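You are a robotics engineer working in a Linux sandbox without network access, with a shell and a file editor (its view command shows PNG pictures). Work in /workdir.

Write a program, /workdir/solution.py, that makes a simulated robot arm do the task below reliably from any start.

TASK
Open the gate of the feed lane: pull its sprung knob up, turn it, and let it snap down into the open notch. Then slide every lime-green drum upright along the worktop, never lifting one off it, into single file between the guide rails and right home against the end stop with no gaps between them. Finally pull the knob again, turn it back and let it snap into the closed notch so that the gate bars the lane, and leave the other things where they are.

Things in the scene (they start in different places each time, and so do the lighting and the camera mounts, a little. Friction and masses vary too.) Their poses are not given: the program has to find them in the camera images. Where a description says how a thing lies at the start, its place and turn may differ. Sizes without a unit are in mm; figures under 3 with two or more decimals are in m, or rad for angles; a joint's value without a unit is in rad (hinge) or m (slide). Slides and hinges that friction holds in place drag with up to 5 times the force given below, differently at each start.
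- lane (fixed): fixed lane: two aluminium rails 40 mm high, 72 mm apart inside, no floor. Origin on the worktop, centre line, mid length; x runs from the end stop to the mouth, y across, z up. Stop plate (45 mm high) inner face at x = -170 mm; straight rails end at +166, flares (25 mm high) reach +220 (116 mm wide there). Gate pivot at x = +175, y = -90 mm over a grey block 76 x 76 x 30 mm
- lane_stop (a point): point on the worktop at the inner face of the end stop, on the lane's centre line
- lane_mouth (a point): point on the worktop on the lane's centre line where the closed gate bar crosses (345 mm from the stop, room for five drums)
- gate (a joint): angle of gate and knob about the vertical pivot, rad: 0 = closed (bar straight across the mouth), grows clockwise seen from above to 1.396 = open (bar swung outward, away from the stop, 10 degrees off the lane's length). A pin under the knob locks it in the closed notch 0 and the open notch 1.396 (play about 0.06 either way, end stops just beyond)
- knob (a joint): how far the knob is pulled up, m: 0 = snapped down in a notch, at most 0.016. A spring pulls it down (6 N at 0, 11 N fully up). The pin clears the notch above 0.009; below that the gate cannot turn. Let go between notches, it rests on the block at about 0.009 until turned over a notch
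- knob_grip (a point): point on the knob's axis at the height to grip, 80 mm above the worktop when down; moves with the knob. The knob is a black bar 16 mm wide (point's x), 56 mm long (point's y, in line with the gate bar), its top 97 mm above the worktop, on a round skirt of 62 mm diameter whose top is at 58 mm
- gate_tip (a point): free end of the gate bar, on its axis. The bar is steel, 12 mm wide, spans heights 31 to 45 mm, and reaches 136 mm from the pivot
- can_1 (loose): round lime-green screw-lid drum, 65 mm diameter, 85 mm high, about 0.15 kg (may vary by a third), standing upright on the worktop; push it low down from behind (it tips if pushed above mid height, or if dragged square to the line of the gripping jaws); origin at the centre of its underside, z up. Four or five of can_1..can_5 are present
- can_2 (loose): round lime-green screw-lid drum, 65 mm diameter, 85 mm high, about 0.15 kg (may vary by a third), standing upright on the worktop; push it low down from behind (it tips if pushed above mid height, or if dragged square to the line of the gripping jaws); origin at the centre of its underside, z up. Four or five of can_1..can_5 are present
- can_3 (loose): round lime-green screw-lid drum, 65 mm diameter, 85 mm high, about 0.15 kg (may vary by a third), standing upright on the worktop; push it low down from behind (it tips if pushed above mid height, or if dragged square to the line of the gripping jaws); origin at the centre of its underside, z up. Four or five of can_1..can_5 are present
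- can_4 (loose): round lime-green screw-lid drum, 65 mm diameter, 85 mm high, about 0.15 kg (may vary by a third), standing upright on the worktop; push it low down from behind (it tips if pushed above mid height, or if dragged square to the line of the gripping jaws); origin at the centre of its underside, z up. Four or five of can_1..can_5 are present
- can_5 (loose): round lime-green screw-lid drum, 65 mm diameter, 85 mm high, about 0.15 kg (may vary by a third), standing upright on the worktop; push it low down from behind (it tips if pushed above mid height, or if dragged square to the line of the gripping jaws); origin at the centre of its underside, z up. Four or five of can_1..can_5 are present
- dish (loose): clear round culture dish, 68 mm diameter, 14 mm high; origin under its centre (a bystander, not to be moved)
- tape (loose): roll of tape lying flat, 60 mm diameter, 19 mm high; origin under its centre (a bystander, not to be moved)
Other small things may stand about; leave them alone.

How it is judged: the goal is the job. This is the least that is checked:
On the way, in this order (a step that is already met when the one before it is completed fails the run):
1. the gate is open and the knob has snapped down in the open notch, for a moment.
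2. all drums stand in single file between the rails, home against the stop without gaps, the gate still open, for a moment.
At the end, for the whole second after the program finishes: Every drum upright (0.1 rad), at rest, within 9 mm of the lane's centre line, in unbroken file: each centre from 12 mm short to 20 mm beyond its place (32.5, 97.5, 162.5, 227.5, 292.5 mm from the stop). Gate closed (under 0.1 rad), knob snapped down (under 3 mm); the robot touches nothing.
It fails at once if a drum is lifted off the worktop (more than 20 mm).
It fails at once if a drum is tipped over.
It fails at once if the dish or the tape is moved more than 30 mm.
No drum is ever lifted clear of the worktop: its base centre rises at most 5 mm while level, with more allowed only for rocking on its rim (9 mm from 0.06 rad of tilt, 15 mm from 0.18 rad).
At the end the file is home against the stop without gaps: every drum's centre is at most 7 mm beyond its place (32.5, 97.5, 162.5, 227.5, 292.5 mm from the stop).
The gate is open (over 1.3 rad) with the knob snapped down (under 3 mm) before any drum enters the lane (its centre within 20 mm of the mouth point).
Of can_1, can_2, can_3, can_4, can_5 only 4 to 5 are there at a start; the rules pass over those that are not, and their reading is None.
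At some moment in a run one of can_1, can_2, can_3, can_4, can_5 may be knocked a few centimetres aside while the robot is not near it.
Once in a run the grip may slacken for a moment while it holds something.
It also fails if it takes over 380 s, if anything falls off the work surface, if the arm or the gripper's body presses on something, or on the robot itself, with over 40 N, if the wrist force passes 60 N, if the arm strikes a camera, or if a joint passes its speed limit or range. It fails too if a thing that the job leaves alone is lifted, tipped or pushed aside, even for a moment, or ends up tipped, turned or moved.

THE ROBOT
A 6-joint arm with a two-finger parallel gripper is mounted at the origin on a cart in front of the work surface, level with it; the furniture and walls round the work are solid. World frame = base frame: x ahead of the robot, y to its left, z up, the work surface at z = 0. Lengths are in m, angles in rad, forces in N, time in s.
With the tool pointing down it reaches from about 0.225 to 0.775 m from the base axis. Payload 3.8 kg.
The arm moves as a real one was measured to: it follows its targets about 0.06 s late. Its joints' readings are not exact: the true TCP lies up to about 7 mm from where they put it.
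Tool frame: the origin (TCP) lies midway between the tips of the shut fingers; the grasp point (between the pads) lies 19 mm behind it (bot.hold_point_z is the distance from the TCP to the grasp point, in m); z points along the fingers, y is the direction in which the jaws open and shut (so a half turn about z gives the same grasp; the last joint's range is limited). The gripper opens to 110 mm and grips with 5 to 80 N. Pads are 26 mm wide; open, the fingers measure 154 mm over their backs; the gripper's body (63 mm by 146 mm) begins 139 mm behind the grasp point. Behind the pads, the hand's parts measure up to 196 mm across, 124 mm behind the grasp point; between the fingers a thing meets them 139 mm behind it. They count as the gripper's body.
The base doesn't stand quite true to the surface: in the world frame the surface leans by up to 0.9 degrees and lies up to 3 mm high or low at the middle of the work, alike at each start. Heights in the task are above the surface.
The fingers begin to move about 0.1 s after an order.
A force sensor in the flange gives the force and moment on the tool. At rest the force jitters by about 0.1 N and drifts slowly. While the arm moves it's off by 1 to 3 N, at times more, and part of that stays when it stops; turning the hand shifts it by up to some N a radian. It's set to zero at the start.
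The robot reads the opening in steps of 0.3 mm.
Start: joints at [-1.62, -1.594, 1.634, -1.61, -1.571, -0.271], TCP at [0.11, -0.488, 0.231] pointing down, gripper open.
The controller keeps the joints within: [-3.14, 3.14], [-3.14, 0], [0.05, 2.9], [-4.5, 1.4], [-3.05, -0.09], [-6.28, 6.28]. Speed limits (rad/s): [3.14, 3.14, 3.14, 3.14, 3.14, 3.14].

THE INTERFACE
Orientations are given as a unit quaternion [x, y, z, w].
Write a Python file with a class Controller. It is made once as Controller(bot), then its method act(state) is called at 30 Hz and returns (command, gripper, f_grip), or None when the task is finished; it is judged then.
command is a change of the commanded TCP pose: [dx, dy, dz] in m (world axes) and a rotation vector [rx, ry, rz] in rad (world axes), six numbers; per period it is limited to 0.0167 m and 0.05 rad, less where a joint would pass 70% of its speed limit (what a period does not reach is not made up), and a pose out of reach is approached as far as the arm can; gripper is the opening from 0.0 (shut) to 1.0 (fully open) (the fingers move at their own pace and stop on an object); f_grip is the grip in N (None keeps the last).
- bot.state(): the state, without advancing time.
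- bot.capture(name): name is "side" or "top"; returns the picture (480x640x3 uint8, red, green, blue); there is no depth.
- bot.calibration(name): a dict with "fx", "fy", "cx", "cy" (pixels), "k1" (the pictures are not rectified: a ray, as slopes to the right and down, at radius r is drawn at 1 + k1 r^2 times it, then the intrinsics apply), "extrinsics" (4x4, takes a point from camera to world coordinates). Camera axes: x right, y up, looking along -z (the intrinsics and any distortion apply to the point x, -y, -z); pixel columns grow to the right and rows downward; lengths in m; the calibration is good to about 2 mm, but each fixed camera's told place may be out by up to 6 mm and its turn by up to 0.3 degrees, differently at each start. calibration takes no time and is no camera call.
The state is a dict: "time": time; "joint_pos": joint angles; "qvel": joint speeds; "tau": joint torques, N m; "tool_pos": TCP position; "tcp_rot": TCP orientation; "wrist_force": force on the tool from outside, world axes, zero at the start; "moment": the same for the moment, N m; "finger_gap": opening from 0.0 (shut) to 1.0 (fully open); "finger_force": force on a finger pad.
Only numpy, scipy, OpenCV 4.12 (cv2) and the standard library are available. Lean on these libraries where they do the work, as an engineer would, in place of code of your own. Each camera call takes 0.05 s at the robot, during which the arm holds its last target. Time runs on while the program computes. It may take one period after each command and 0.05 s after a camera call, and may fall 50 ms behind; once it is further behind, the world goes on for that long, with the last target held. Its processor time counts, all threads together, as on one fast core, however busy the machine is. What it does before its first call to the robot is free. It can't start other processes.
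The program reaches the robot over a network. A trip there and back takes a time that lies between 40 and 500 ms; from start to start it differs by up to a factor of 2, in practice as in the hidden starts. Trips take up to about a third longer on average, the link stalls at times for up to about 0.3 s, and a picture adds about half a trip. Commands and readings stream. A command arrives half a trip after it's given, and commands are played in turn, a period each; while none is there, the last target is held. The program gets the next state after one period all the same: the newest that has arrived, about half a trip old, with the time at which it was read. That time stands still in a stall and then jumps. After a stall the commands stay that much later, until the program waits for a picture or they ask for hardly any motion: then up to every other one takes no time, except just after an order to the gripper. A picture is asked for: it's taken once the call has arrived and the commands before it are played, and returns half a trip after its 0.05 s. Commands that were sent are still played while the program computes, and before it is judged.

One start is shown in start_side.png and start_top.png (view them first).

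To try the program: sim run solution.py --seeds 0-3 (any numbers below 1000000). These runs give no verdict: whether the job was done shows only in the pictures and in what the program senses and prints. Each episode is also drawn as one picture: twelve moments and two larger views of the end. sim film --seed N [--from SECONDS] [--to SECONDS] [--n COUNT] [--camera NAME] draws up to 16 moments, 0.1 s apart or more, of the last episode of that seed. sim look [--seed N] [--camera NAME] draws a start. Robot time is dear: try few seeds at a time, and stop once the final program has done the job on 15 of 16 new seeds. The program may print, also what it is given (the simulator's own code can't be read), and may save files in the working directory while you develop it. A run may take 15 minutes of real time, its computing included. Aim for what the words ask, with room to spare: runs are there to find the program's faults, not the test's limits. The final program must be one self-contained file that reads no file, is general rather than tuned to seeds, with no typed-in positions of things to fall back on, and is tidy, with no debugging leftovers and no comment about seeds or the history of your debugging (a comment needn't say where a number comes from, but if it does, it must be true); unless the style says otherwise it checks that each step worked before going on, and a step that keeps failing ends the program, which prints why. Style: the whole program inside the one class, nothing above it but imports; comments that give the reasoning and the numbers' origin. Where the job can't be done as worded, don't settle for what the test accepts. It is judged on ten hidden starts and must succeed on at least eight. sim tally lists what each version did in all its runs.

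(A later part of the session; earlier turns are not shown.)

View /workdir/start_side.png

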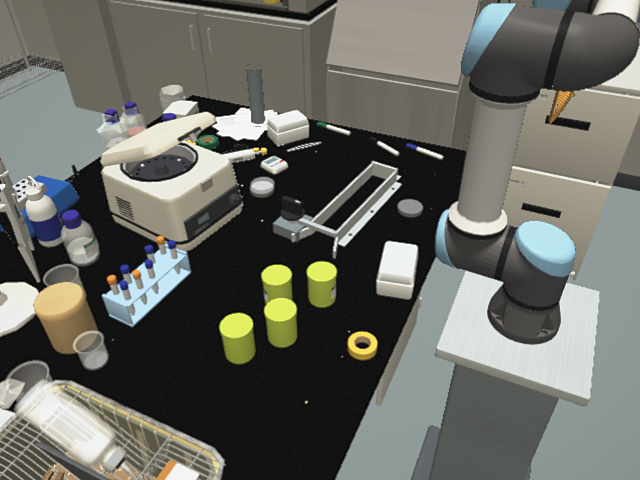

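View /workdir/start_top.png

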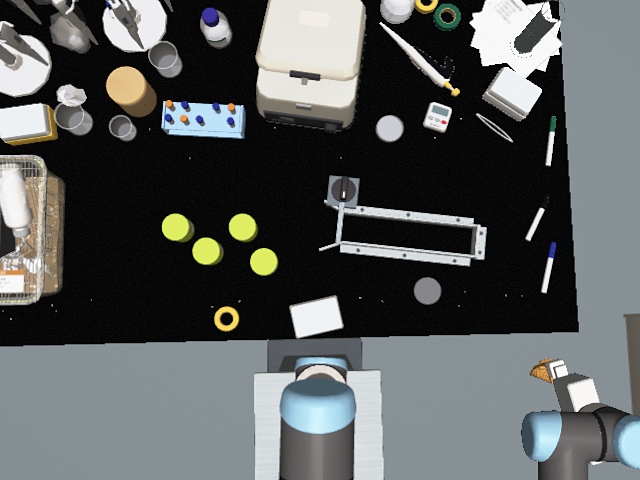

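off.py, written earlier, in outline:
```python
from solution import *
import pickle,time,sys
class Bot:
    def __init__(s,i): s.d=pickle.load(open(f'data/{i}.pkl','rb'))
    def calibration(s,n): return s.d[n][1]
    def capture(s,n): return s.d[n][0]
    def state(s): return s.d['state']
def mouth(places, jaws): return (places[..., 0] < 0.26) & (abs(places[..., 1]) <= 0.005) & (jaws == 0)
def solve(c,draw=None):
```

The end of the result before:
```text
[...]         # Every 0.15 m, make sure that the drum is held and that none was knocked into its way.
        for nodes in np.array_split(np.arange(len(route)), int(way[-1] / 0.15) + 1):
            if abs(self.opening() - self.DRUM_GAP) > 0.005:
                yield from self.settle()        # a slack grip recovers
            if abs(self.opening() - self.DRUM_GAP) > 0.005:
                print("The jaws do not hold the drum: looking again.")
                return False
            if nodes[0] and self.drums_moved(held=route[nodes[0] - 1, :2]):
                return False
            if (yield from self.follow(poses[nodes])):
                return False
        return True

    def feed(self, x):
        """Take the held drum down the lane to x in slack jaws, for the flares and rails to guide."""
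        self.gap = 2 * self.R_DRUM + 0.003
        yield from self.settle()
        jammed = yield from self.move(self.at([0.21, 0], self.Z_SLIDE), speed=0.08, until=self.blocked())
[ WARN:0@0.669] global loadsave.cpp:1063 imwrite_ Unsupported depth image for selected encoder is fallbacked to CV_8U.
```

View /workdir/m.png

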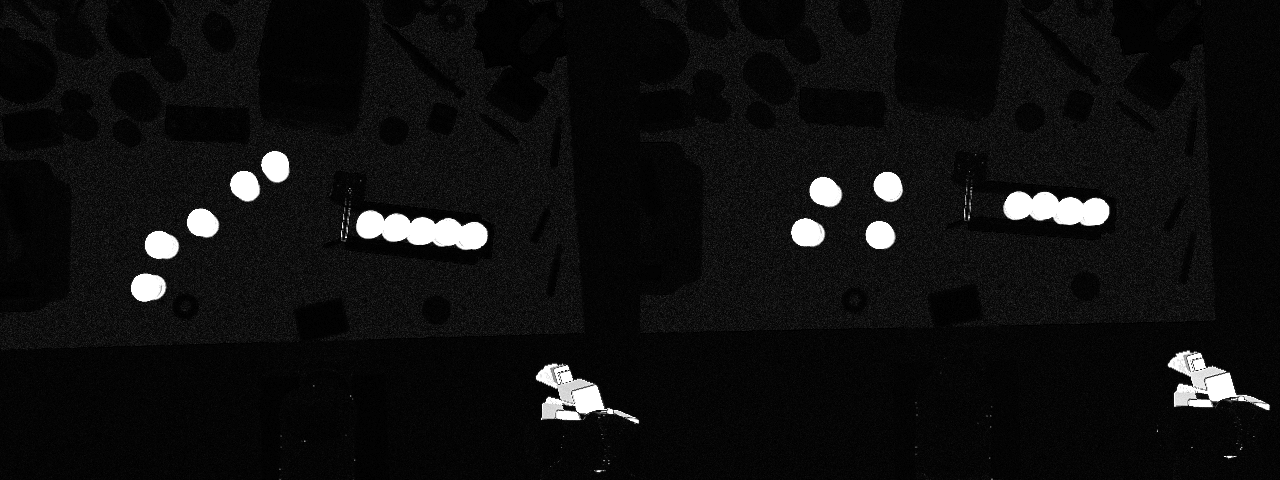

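```bash
cd /workdir; sim run solution.py --seeds 2000-2007
```

```text
seed 2000: ran (206.85 s, 1.72 s of it while the program computed)
  peaks (forces smoothed over 0.04 s; joint_speed as a share of its limit): {'wrist_N': 14.1, 'joint_speed': 0.37}
  printed:
    Done: gate shut, drums 32.2, 94.7, 157.4, 221.4 mm from the stop and within 5.5 mm of the centre line.
seed 2001: ran (212.92 s, 1.71 s of it while the program computed)
  peaks (forces smoothed over 0.04 s; joint_speed as a share of its limit): {'wrist_N': 15.27, 'joint_speed': 0.4}
  printed:
    Done: gate shut, drums 33.7, 95.7, 158.7, 222.9 mm from the stop and within 2.9 mm of the centre line.
seed 2002: ran (232.52 s, 1.91 s of it while the program computed)
  peaks (forces smoothed over 0.04 s; joint_speed as a share of its limit): {'wrist_N': 18.95, 'joint_speed': 0.39}
  printed:
    Done: gate shut, drums 30.2, 93.6, 157.1, 220.1 mm from the stop and within 4.5 mm of the centre line.
seed 2003: ran (242.33 s, 2.12 s of it while the program computed)
  peaks (forces smoothed over 0.04 s; joint_speed as a share of its limit): {'wrist_N': 15.03, 'joint_speed': 0.4}
  printed:
    Done: gate shut, drums 32.9, 95.2, 158.1, 221.2, 285.2 mm from the stop and within 4.4 mm of the centre line.
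seed 2004: ran (231.6 s, 2.21 s of it while the program computed)
  peaks (forces smoothed over 0.04 s; joint_speed as a share of its limit): {'wrist_N': 15.55, 'joint_speed': 0.38}
  printed:
    A drum has moved: looking again.
    Done: gate shut, drums 29.4, 93.0, 156.1, 219.7 mm from the stop and within 5.1 mm of the centre line.
seed 2005: ran (215.81 s, 1.8 s of it while the program computed)
  peaks (forces smoothed over 0.04 s; joint_speed as a share of its limit): {'wrist_N': 18.74, 'joint_speed': 0.4}
  printed:
    A drum has moved: looking again.
    Done: gate shut, drums 33.0, 94.2, 156.7, 220.1 mm from the stop and within 4.6 mm of the centre line.
seed 2006: ran (205.17 s, 1.78 s of it while the program computed)
  peaks (forces smoothed over 0.04 s; joint_speed as a share of its limit): {'wrist_N': 15.11, 'joint_speed': 0.39}
  printed:
    Done: gate shut, drums 33.5, 95.8, 158.5, 222.5 mm from the stop and within 3.8 mm of the centre line.
seed 2007: ran (246.79 s, 2.06 s of it while the program computed)
  peaks (forces smoothed over 0.04 s; joint_speed as a share of its limit): {'wrist_N': 15.77, 'joint_speed': 0.41}
  printed:
    A drum has moved: looking again.
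    Done: gate shut, drums 32.7, 95.0, 157.9, 222.0 mm from the stop and within 5.0 mm of the centre line.
seed 2000 drawn, picture: /workdir/pics/film_56_2000.png
seed 2001 drawn, picture: /workdir/pics/film_56_2001.png
seed 2002 drawn, picture: /workdir/pics/film_56_2002.png
seed 2003 drawn, picture: /workdir/pics/film_56_2003.png
seed 2004 drawn, picture: /workdir/pics/film_56_2004.png
seed 2005 drawn, picture: /workdir/pics/film_56_2005.png
seed 2006 drawn, picture: /workdir/pics/film_56_2006.png
seed 2007 drawn, picture: /workdir/pics/film_56_2007.png
8 run
```

```bash
cd /workdir; sim run solution.py --seeds 2008-2015; python3 -c "
import cv2,glob,numpy as np
o=[]
for s in range(2000,2016):
    a=cv2.imread(glob.glob(f'pics/film_*_{s}.png')[0]); t=a[675+120:675+320,120:500].copy(); u=a[675+130:675+330,780:1020]
    cv2.putText(t,str(s),(2,190),0,.5,(0,0,255),2); o.append(np.hstack([t,u]))
o+=[o[0]*0]*2
cv2.imwrite('m.png',np.vstack([np.hstack(o[i:i+3]) for i in range(0,18,3)]))"
```

View /workdir/m.png

```text
seed 2008: ran (77.88 s, 1.09 s of it while the program computed)
  peaks (forces smoothed over 0.04 s; joint_speed as a share of its limit): {'wrist_N': 11.91, 'joint_speed': 0.25}
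  printed:
    A drum has moved: looking again.
    A drum has moved: looking again.
    A drum has moved: looking again.
    A drum has moved: looking again.
    A drum has moved: looking again.
    A drum has moved: looking again.
    Stopped: no bare spot of the worktop could be reached.
seed 2009: ran (279.53 s, 2.65 s of it while the program computed)
  peaks (forces smoothed over 0.04 s; joint_speed as a share of its limit): {'wrist_N': 15.98, 'joint_speed': 0.47}
  printed:
    A drum has moved: looking again.
    Done: gate shut, drums 31.8, 94.1, 158.0, 221.3, 285.6 mm from the stop and within 4.3 mm of the centre line.
seed 2010: ran (252.92 s, 2.38 s of it while the program computed)
  peaks (forces smoothed over 0.04 s; joint_speed as a share of its limit): {'wrist_N': 17.16, 'joint_speed': 0.38}
  printed:
    A drum has moved: looking again.
    Done: gate shut, drums 31.0, 93.6, 156.5, 220.9, 284.4 mm from the stop and within 4.7 mm of the centre line.
seed 2011: ran (251.78 s, 2.33 s of it while the program computed)
  peaks (forces smoothed over 0.04 s; joint_speed as a share of its limit): {'wrist_N': 17.88, 'joint_speed': 0.41}
  printed:
    Done: gate shut, drums 31.0, 94.7, 157.1, 219.2, 282.3 mm from the stop and within 4.5 mm of the centre line.
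seed 2012: ran (221.11 s, 2.17 s of it while the program computed)
  peaks (forces smoothed over 0.04 s; joint_speed as a share of its limit): {'wrist_N': 16.37, 'joint_speed': 0.35}
  printed:
    A drum has moved: looking again.
    Done: gate shut, drums 33.1, 95.1, 157.9, 221.0 mm from the stop and within 4.7 mm of the centre line.
seed 2013: ran (235.53 s, 2.23 s of it while the program computed)
  peaks (forces smoothed over 0.04 s; joint_speed as a share of its limit): {'wrist_N': 18.68, 'joint_speed': 0.39}
  printed:
    A drum has moved: looking again.
    Done: gate shut, drums 32.8, 95.3, 158.1, 221.3 mm from the stop and within 3.8 mm of the centre line.
seed 2014: ran (207.83 s, 1.79 s of it while the program computed)
  peaks (forces smoothed over 0.04 s; joint_speed as a share of its limit): {'wrist_N': 14.2, 'joint_speed': 0.38}
  printed:
    Done: gate shut, drums 32.8, 95.5, 159.0, 222.4 mm from the stop and within 4.9 mm of the centre line.
seed 2015: ran (222.15 s, 1.98 s of it while the program computed)
  peaks (forces smoothed over 0.04 s; joint_speed as a share of its limit): {'wrist_N': 16.19, 'joint_speed': 0.42}
  printed:
    Done: gate shut, drums 31.7, 94.0, 157.1, 219.4 mm from the stop and within 3.4 mm of the centre line.
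seed 2008 drawn, picture: /workdir/pics/film_64_2008.png
seed 2009 drawn, picture: /workdir/pics/film_64_2009.png
seed 2010 drawn, picture: /workdir/pics/film_64_2010.png
seed 2011 drawn, picture: /workdir/pics/film_64_2011.png
seed 2012 drawn, picture: /workdir/pics/film_64_2012.png
seed 2013 drawn, picture: /workdir/pics/film_64_2013.png
seed 2014 drawn, picture: /workdir/pics/film_64_2014.png
seed 2015 drawn, picture: /workdir/pics/film_64_2015.png
8 run
```

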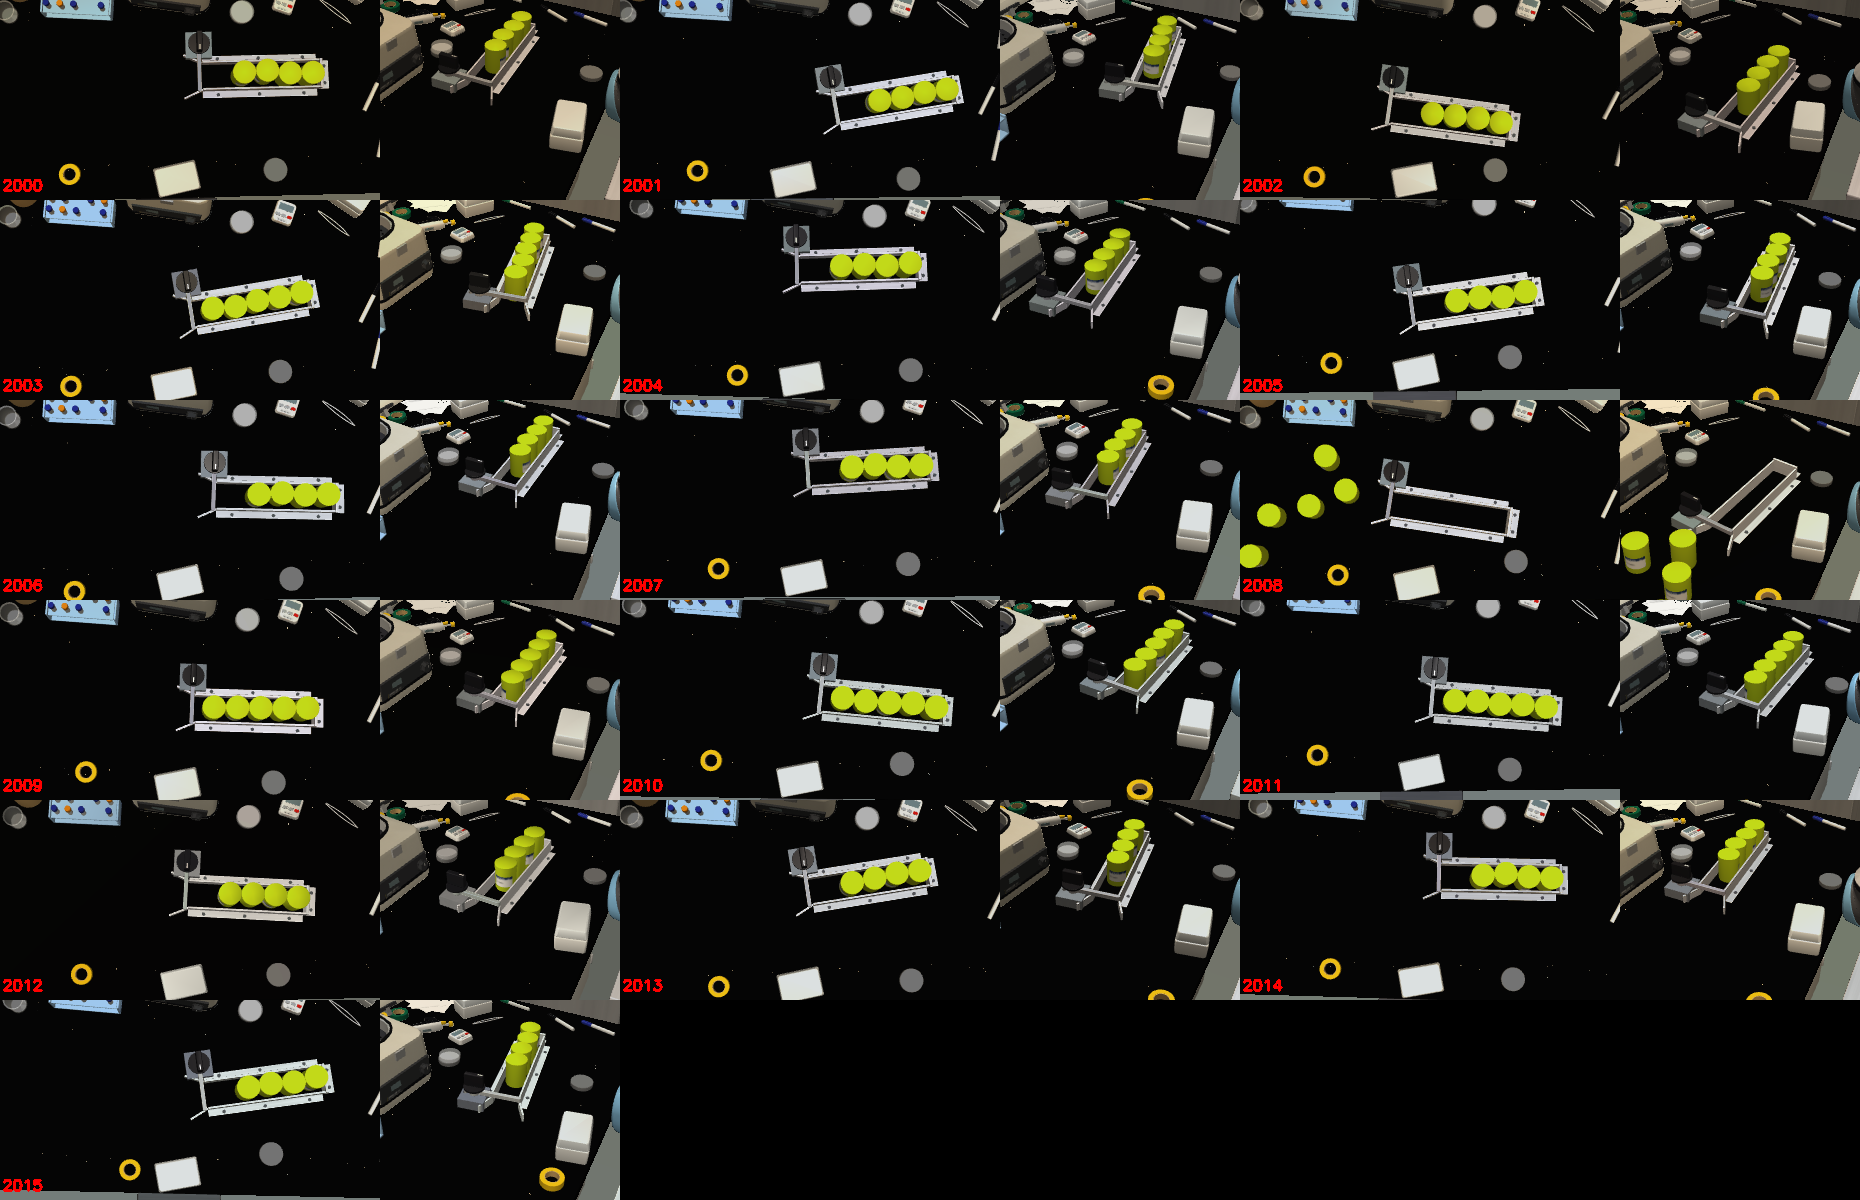

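```bash
cd /workdir; sim film --seed 2008 --from 11 --to 16 --n 4 --camera side; sim film --seed 2008 --from 11 --to 16 --n 4 --camera top; sim tally | tail -30; python3 -c "
import cv2,glob,os,numpy as np
f=sorted(glob.glob('pics/part_*_2008.png'),key=os.path.getmtime); cv2.imwrite('m.png',np.vstack([cv2.imread(x) for x in f]))"
```

View /workdir/m.png

```text
picture: /workdir/pics/part_4_2008.png
picture: /workdir/pics/part_5_2008.png
version 1, grab.py: 8 runs, on seeds 0-7; peak wrist force 0 N, highest fall 0 mm, largest shift of a thing to be left alone 0 mm
version 2, grip.py: 1 runs, on seeds 0; peak wrist force 1 N, highest fall 0 mm, largest shift of a thing to be left alone 0 mm
version 3, exp.py: 2 runs, on seeds 0-1; peak wrist force 16 N, highest fall 0 mm, largest shift of a thing to be left alone 0 mm
version 4, exp.py: 1 runs, on seeds 6; peak wrist force 73 N, highest fall 0 mm, largest shift of a thing to be left alone 0 mm
version 5, exp.py: 1 runs, on seeds 6; peak wrist force 74 N, highest fall 0 mm, largest shift of a thing to be left alone 0 mm
version 6, exp.py: 1 runs, on seeds 6; peak wrist force 19 N, highest fall 0 mm, largest shift of a thing to be left alone 0 mm
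version 7, dev.py: 2 runs, on seeds 5-6; peak wrist force 16 N, highest fall 0 mm, largest shift of a thing to be left alone 0 mm
version 8, dev.py: 2 runs, on seeds 5-6; peak wrist force 17 N, highest fall 0 mm, largest shift of a thing to be left alone 0 mm
version 9, dev.py: 4 runs, on seeds 0-3; peak wrist force 18 N, highest fall 0 mm, largest shift of a thing to be left alone 0 mm
version 10, dev2.py: 2 runs, on seeds 4,7; peak wrist force 17 N, highest fall 0 mm, largest shift of a thing to be left alone 0 mm
version 11, grab.py: 24 runs, on seeds 100-123; peak wrist force 0 N, highest fall 0 mm, largest shift of a thing to be left alone 0 mm
version 12, solution.py as it stands: 16 runs, on seeds 2000-2015; peak wrist force 19 N, highest fall 0 mm, largest shift of a thing to be left alone 0 mm
```

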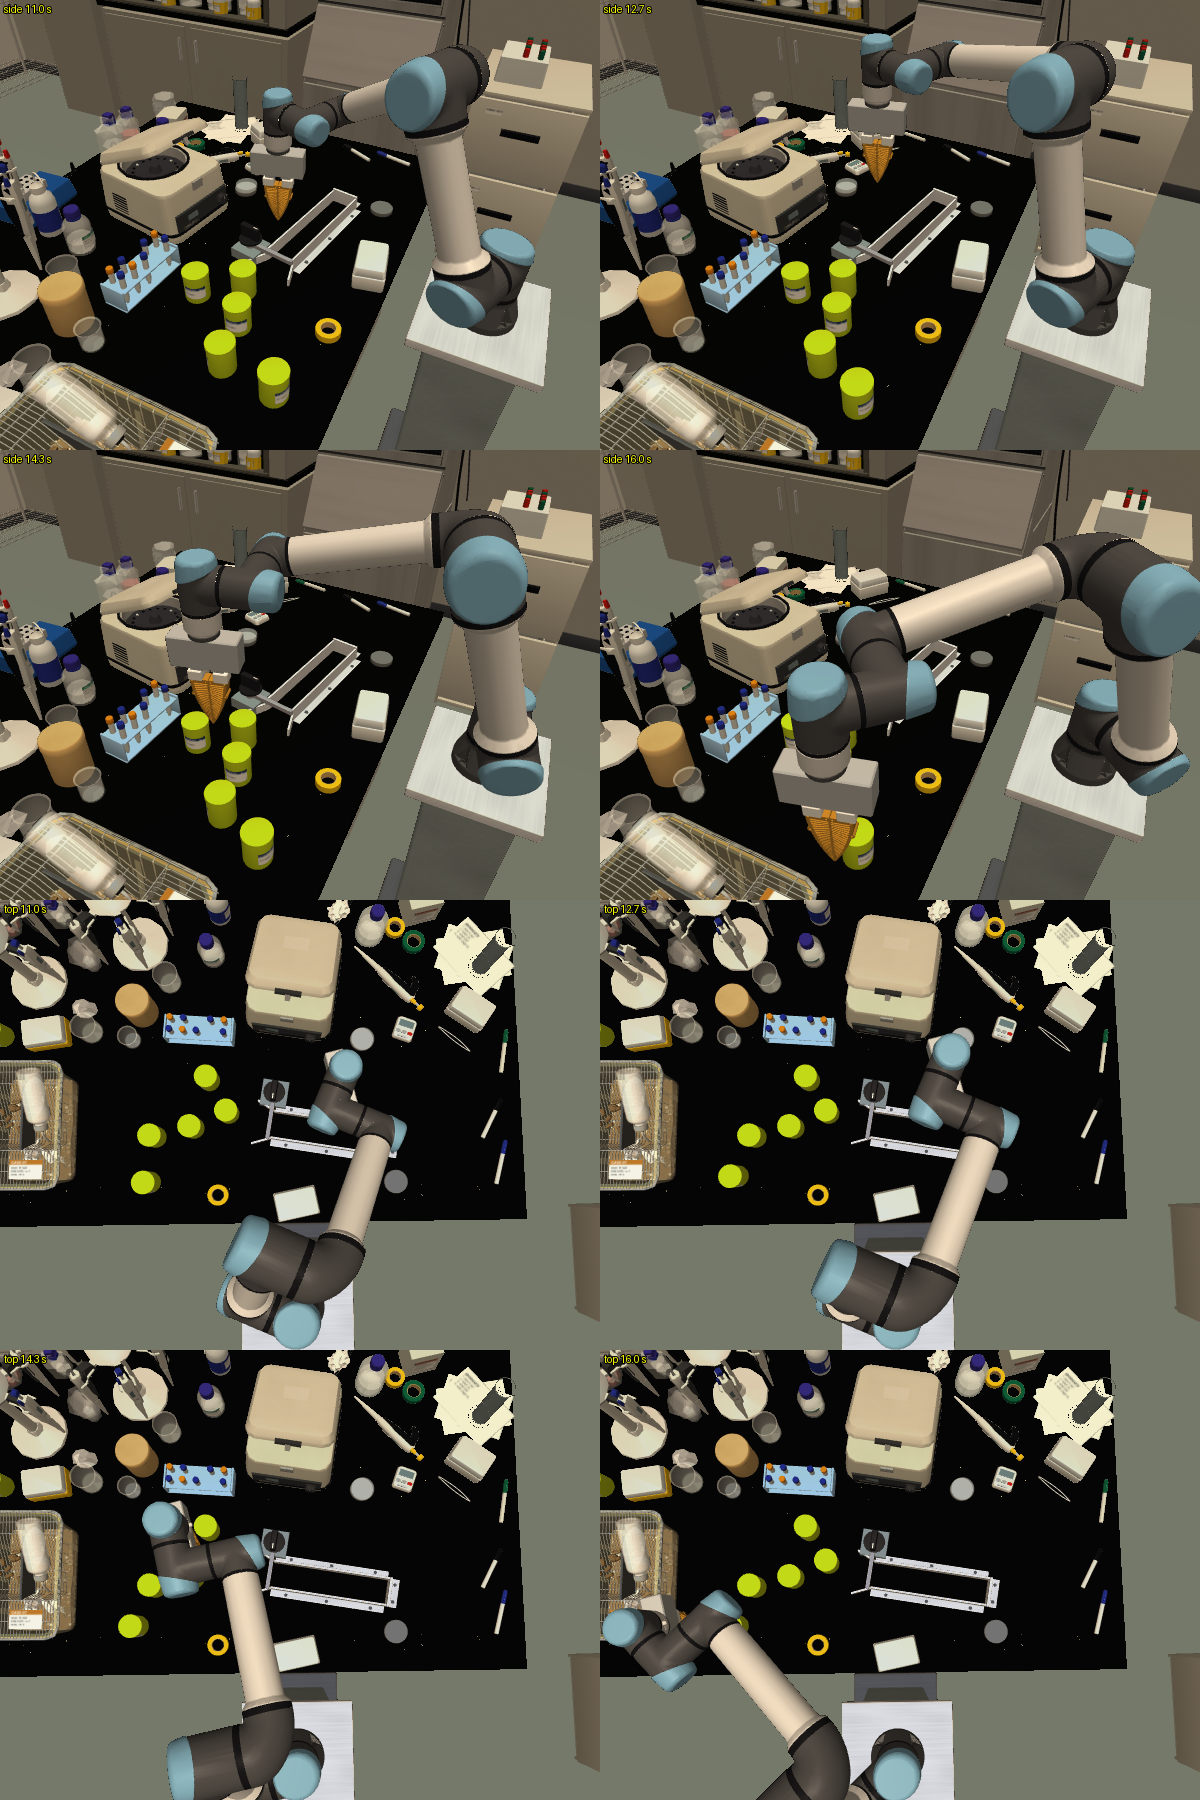

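```bash
cd /workdir; sim film --seed 2008 --from 24 --to 60 --n 16 --camera side; sim film --seed 2008 --from 26.5 --to 28.5 --n 4 --camera side;  sim film --seed 2008 --from 26.5 --to 28.5 --n 4 --camera top; python3 -c "
import cv2,glob,os,numpy as np
f=sorted(glob.glob('pics/part_*_2008.png'),key=os.path.getmtime)[-3:]; a=[cv2.imread(x) for x in f]; cv2.imwrite('m.png',np.vstack([a[0],a[1][:450],a[2][:450]]))"
```

View /workdir/m.png

```text
picture: /workdir/pics/part_6_2008.png
picture: /workdir/pics/part_7_2008.png
picture: /workdir/pics/part_8_2008.png
```

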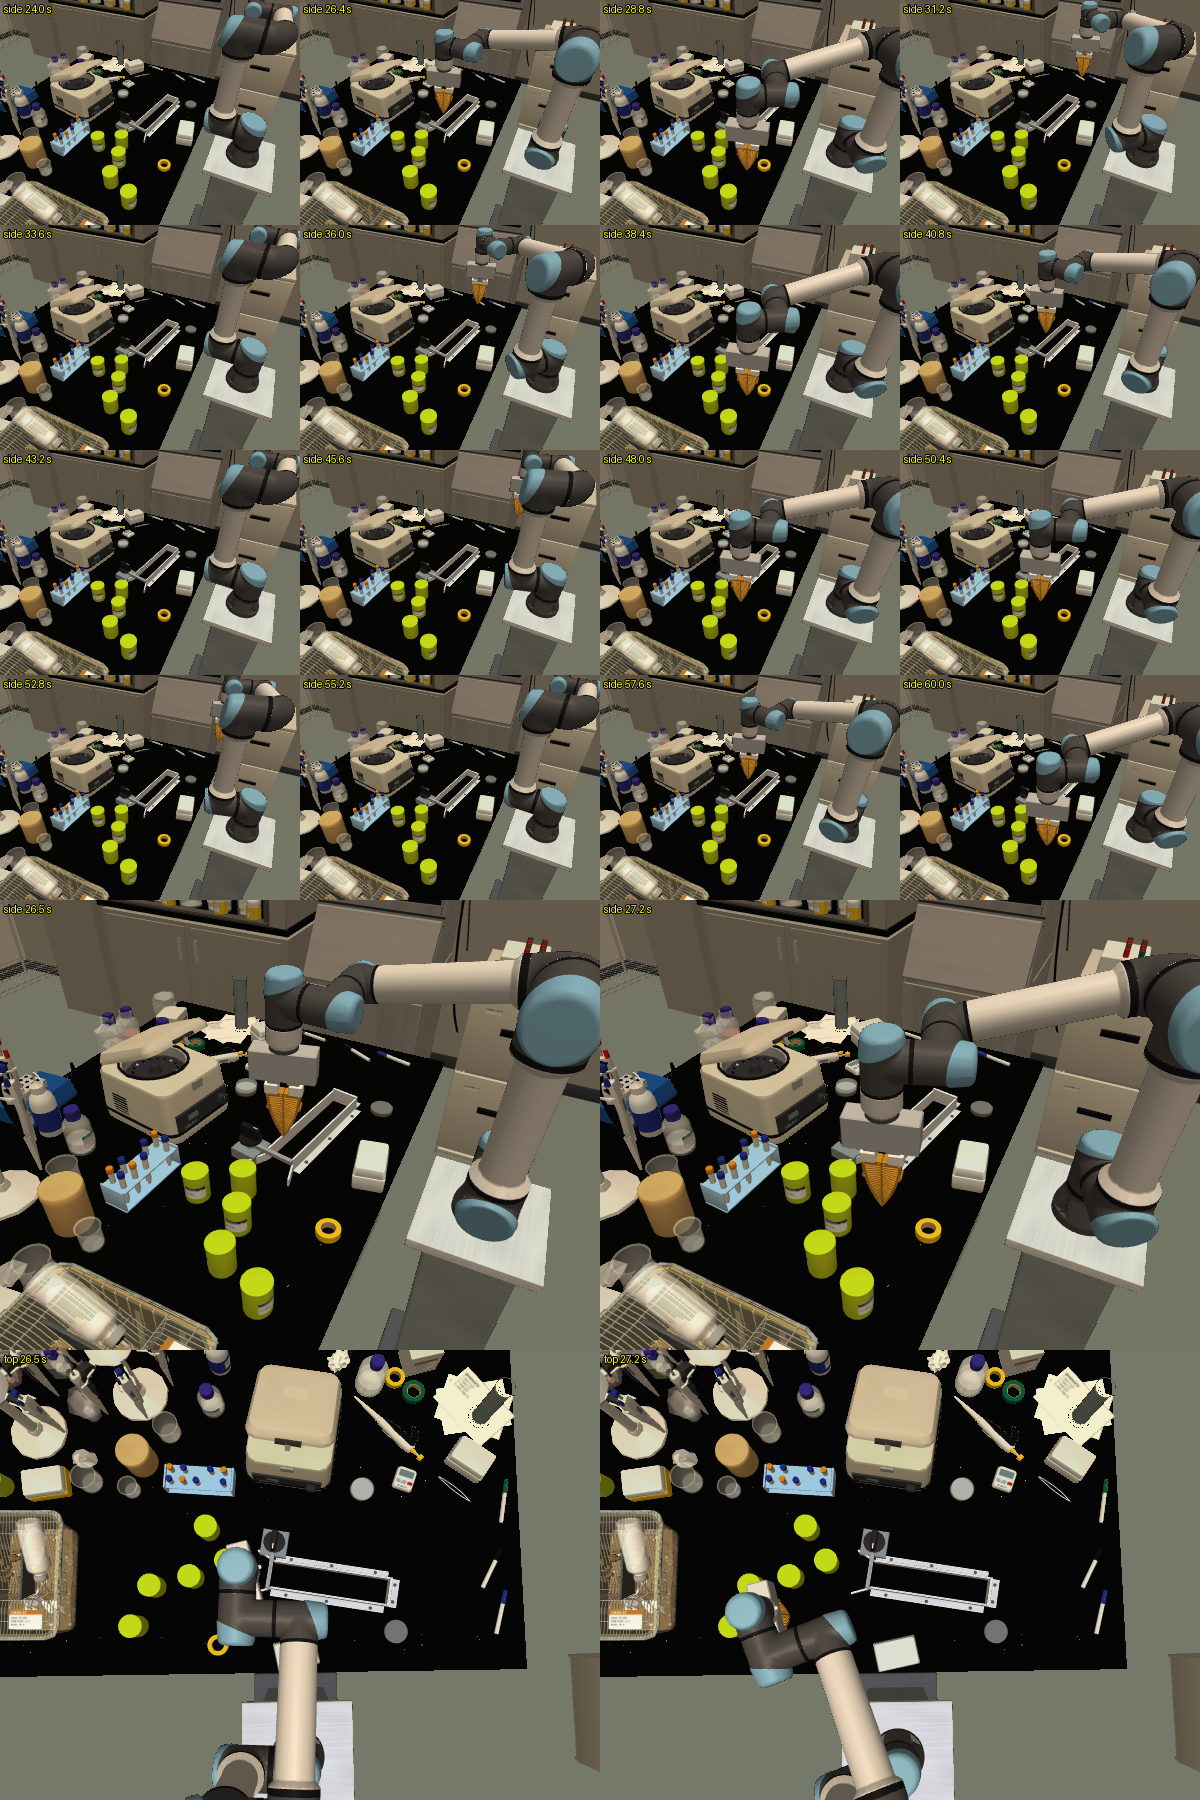

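```bash
cd /workdir; python3 - <<'E'
from off import *
o=pickle.load(open('data/grip.pkl','rb')); c=Controller(Bot(0)); c.survey()
for d in o:
  for n in('side','top'):
    im=d[n][0]; h=cv2.cvtColor(im,cv2.COLOR_RGB2HSV); u,v=c.pixels(n,d['state']['tool_pos'][None,:2],.31)[0].astype(int)
    w=h[max(v-50,0):v+50,max(u-60,0):u+60].reshape(-1,3); w=w[(w[:,1]>90)&(w[:,2]>50)&(w[:,0]<28)]
    new=c.lime(im)&~ndimage.binary_dilation(c.seen_lime[n],iterations=2)
    print(n,np.percentile(w[:,0],[50,99]) if len(w) else '',ndimage.binary_opening(new&c.silhouettes(n,c.drums,.1),np.ones((2,2))).sum())
E
rm -f m2.png d4.png d7.png; sim tally | tail -1; head -9 solution.py
```

```text
side [18.   21.03] 0
top [16. 17.] 0
side [18. 25.] 0
top [16. 18.] 0
side [17. 24.] 0
top [16. 18.] 0
side [17. 24.] 0
top [16. 18.] 0
version 12, solution.py as it stands: 16 runs, on seeds 2000-2015; peak wrist force 19 N, highest fall 0 mm, largest shift of a thing to be left alone 0 mm
import cv2
import numpy as np
from scipy import ndimage
from scipy.sparse import csr_matrix
from scipy.sparse.csgraph import dijkstra
from scipy.spatial.transform import Rotation


class Controller:
```

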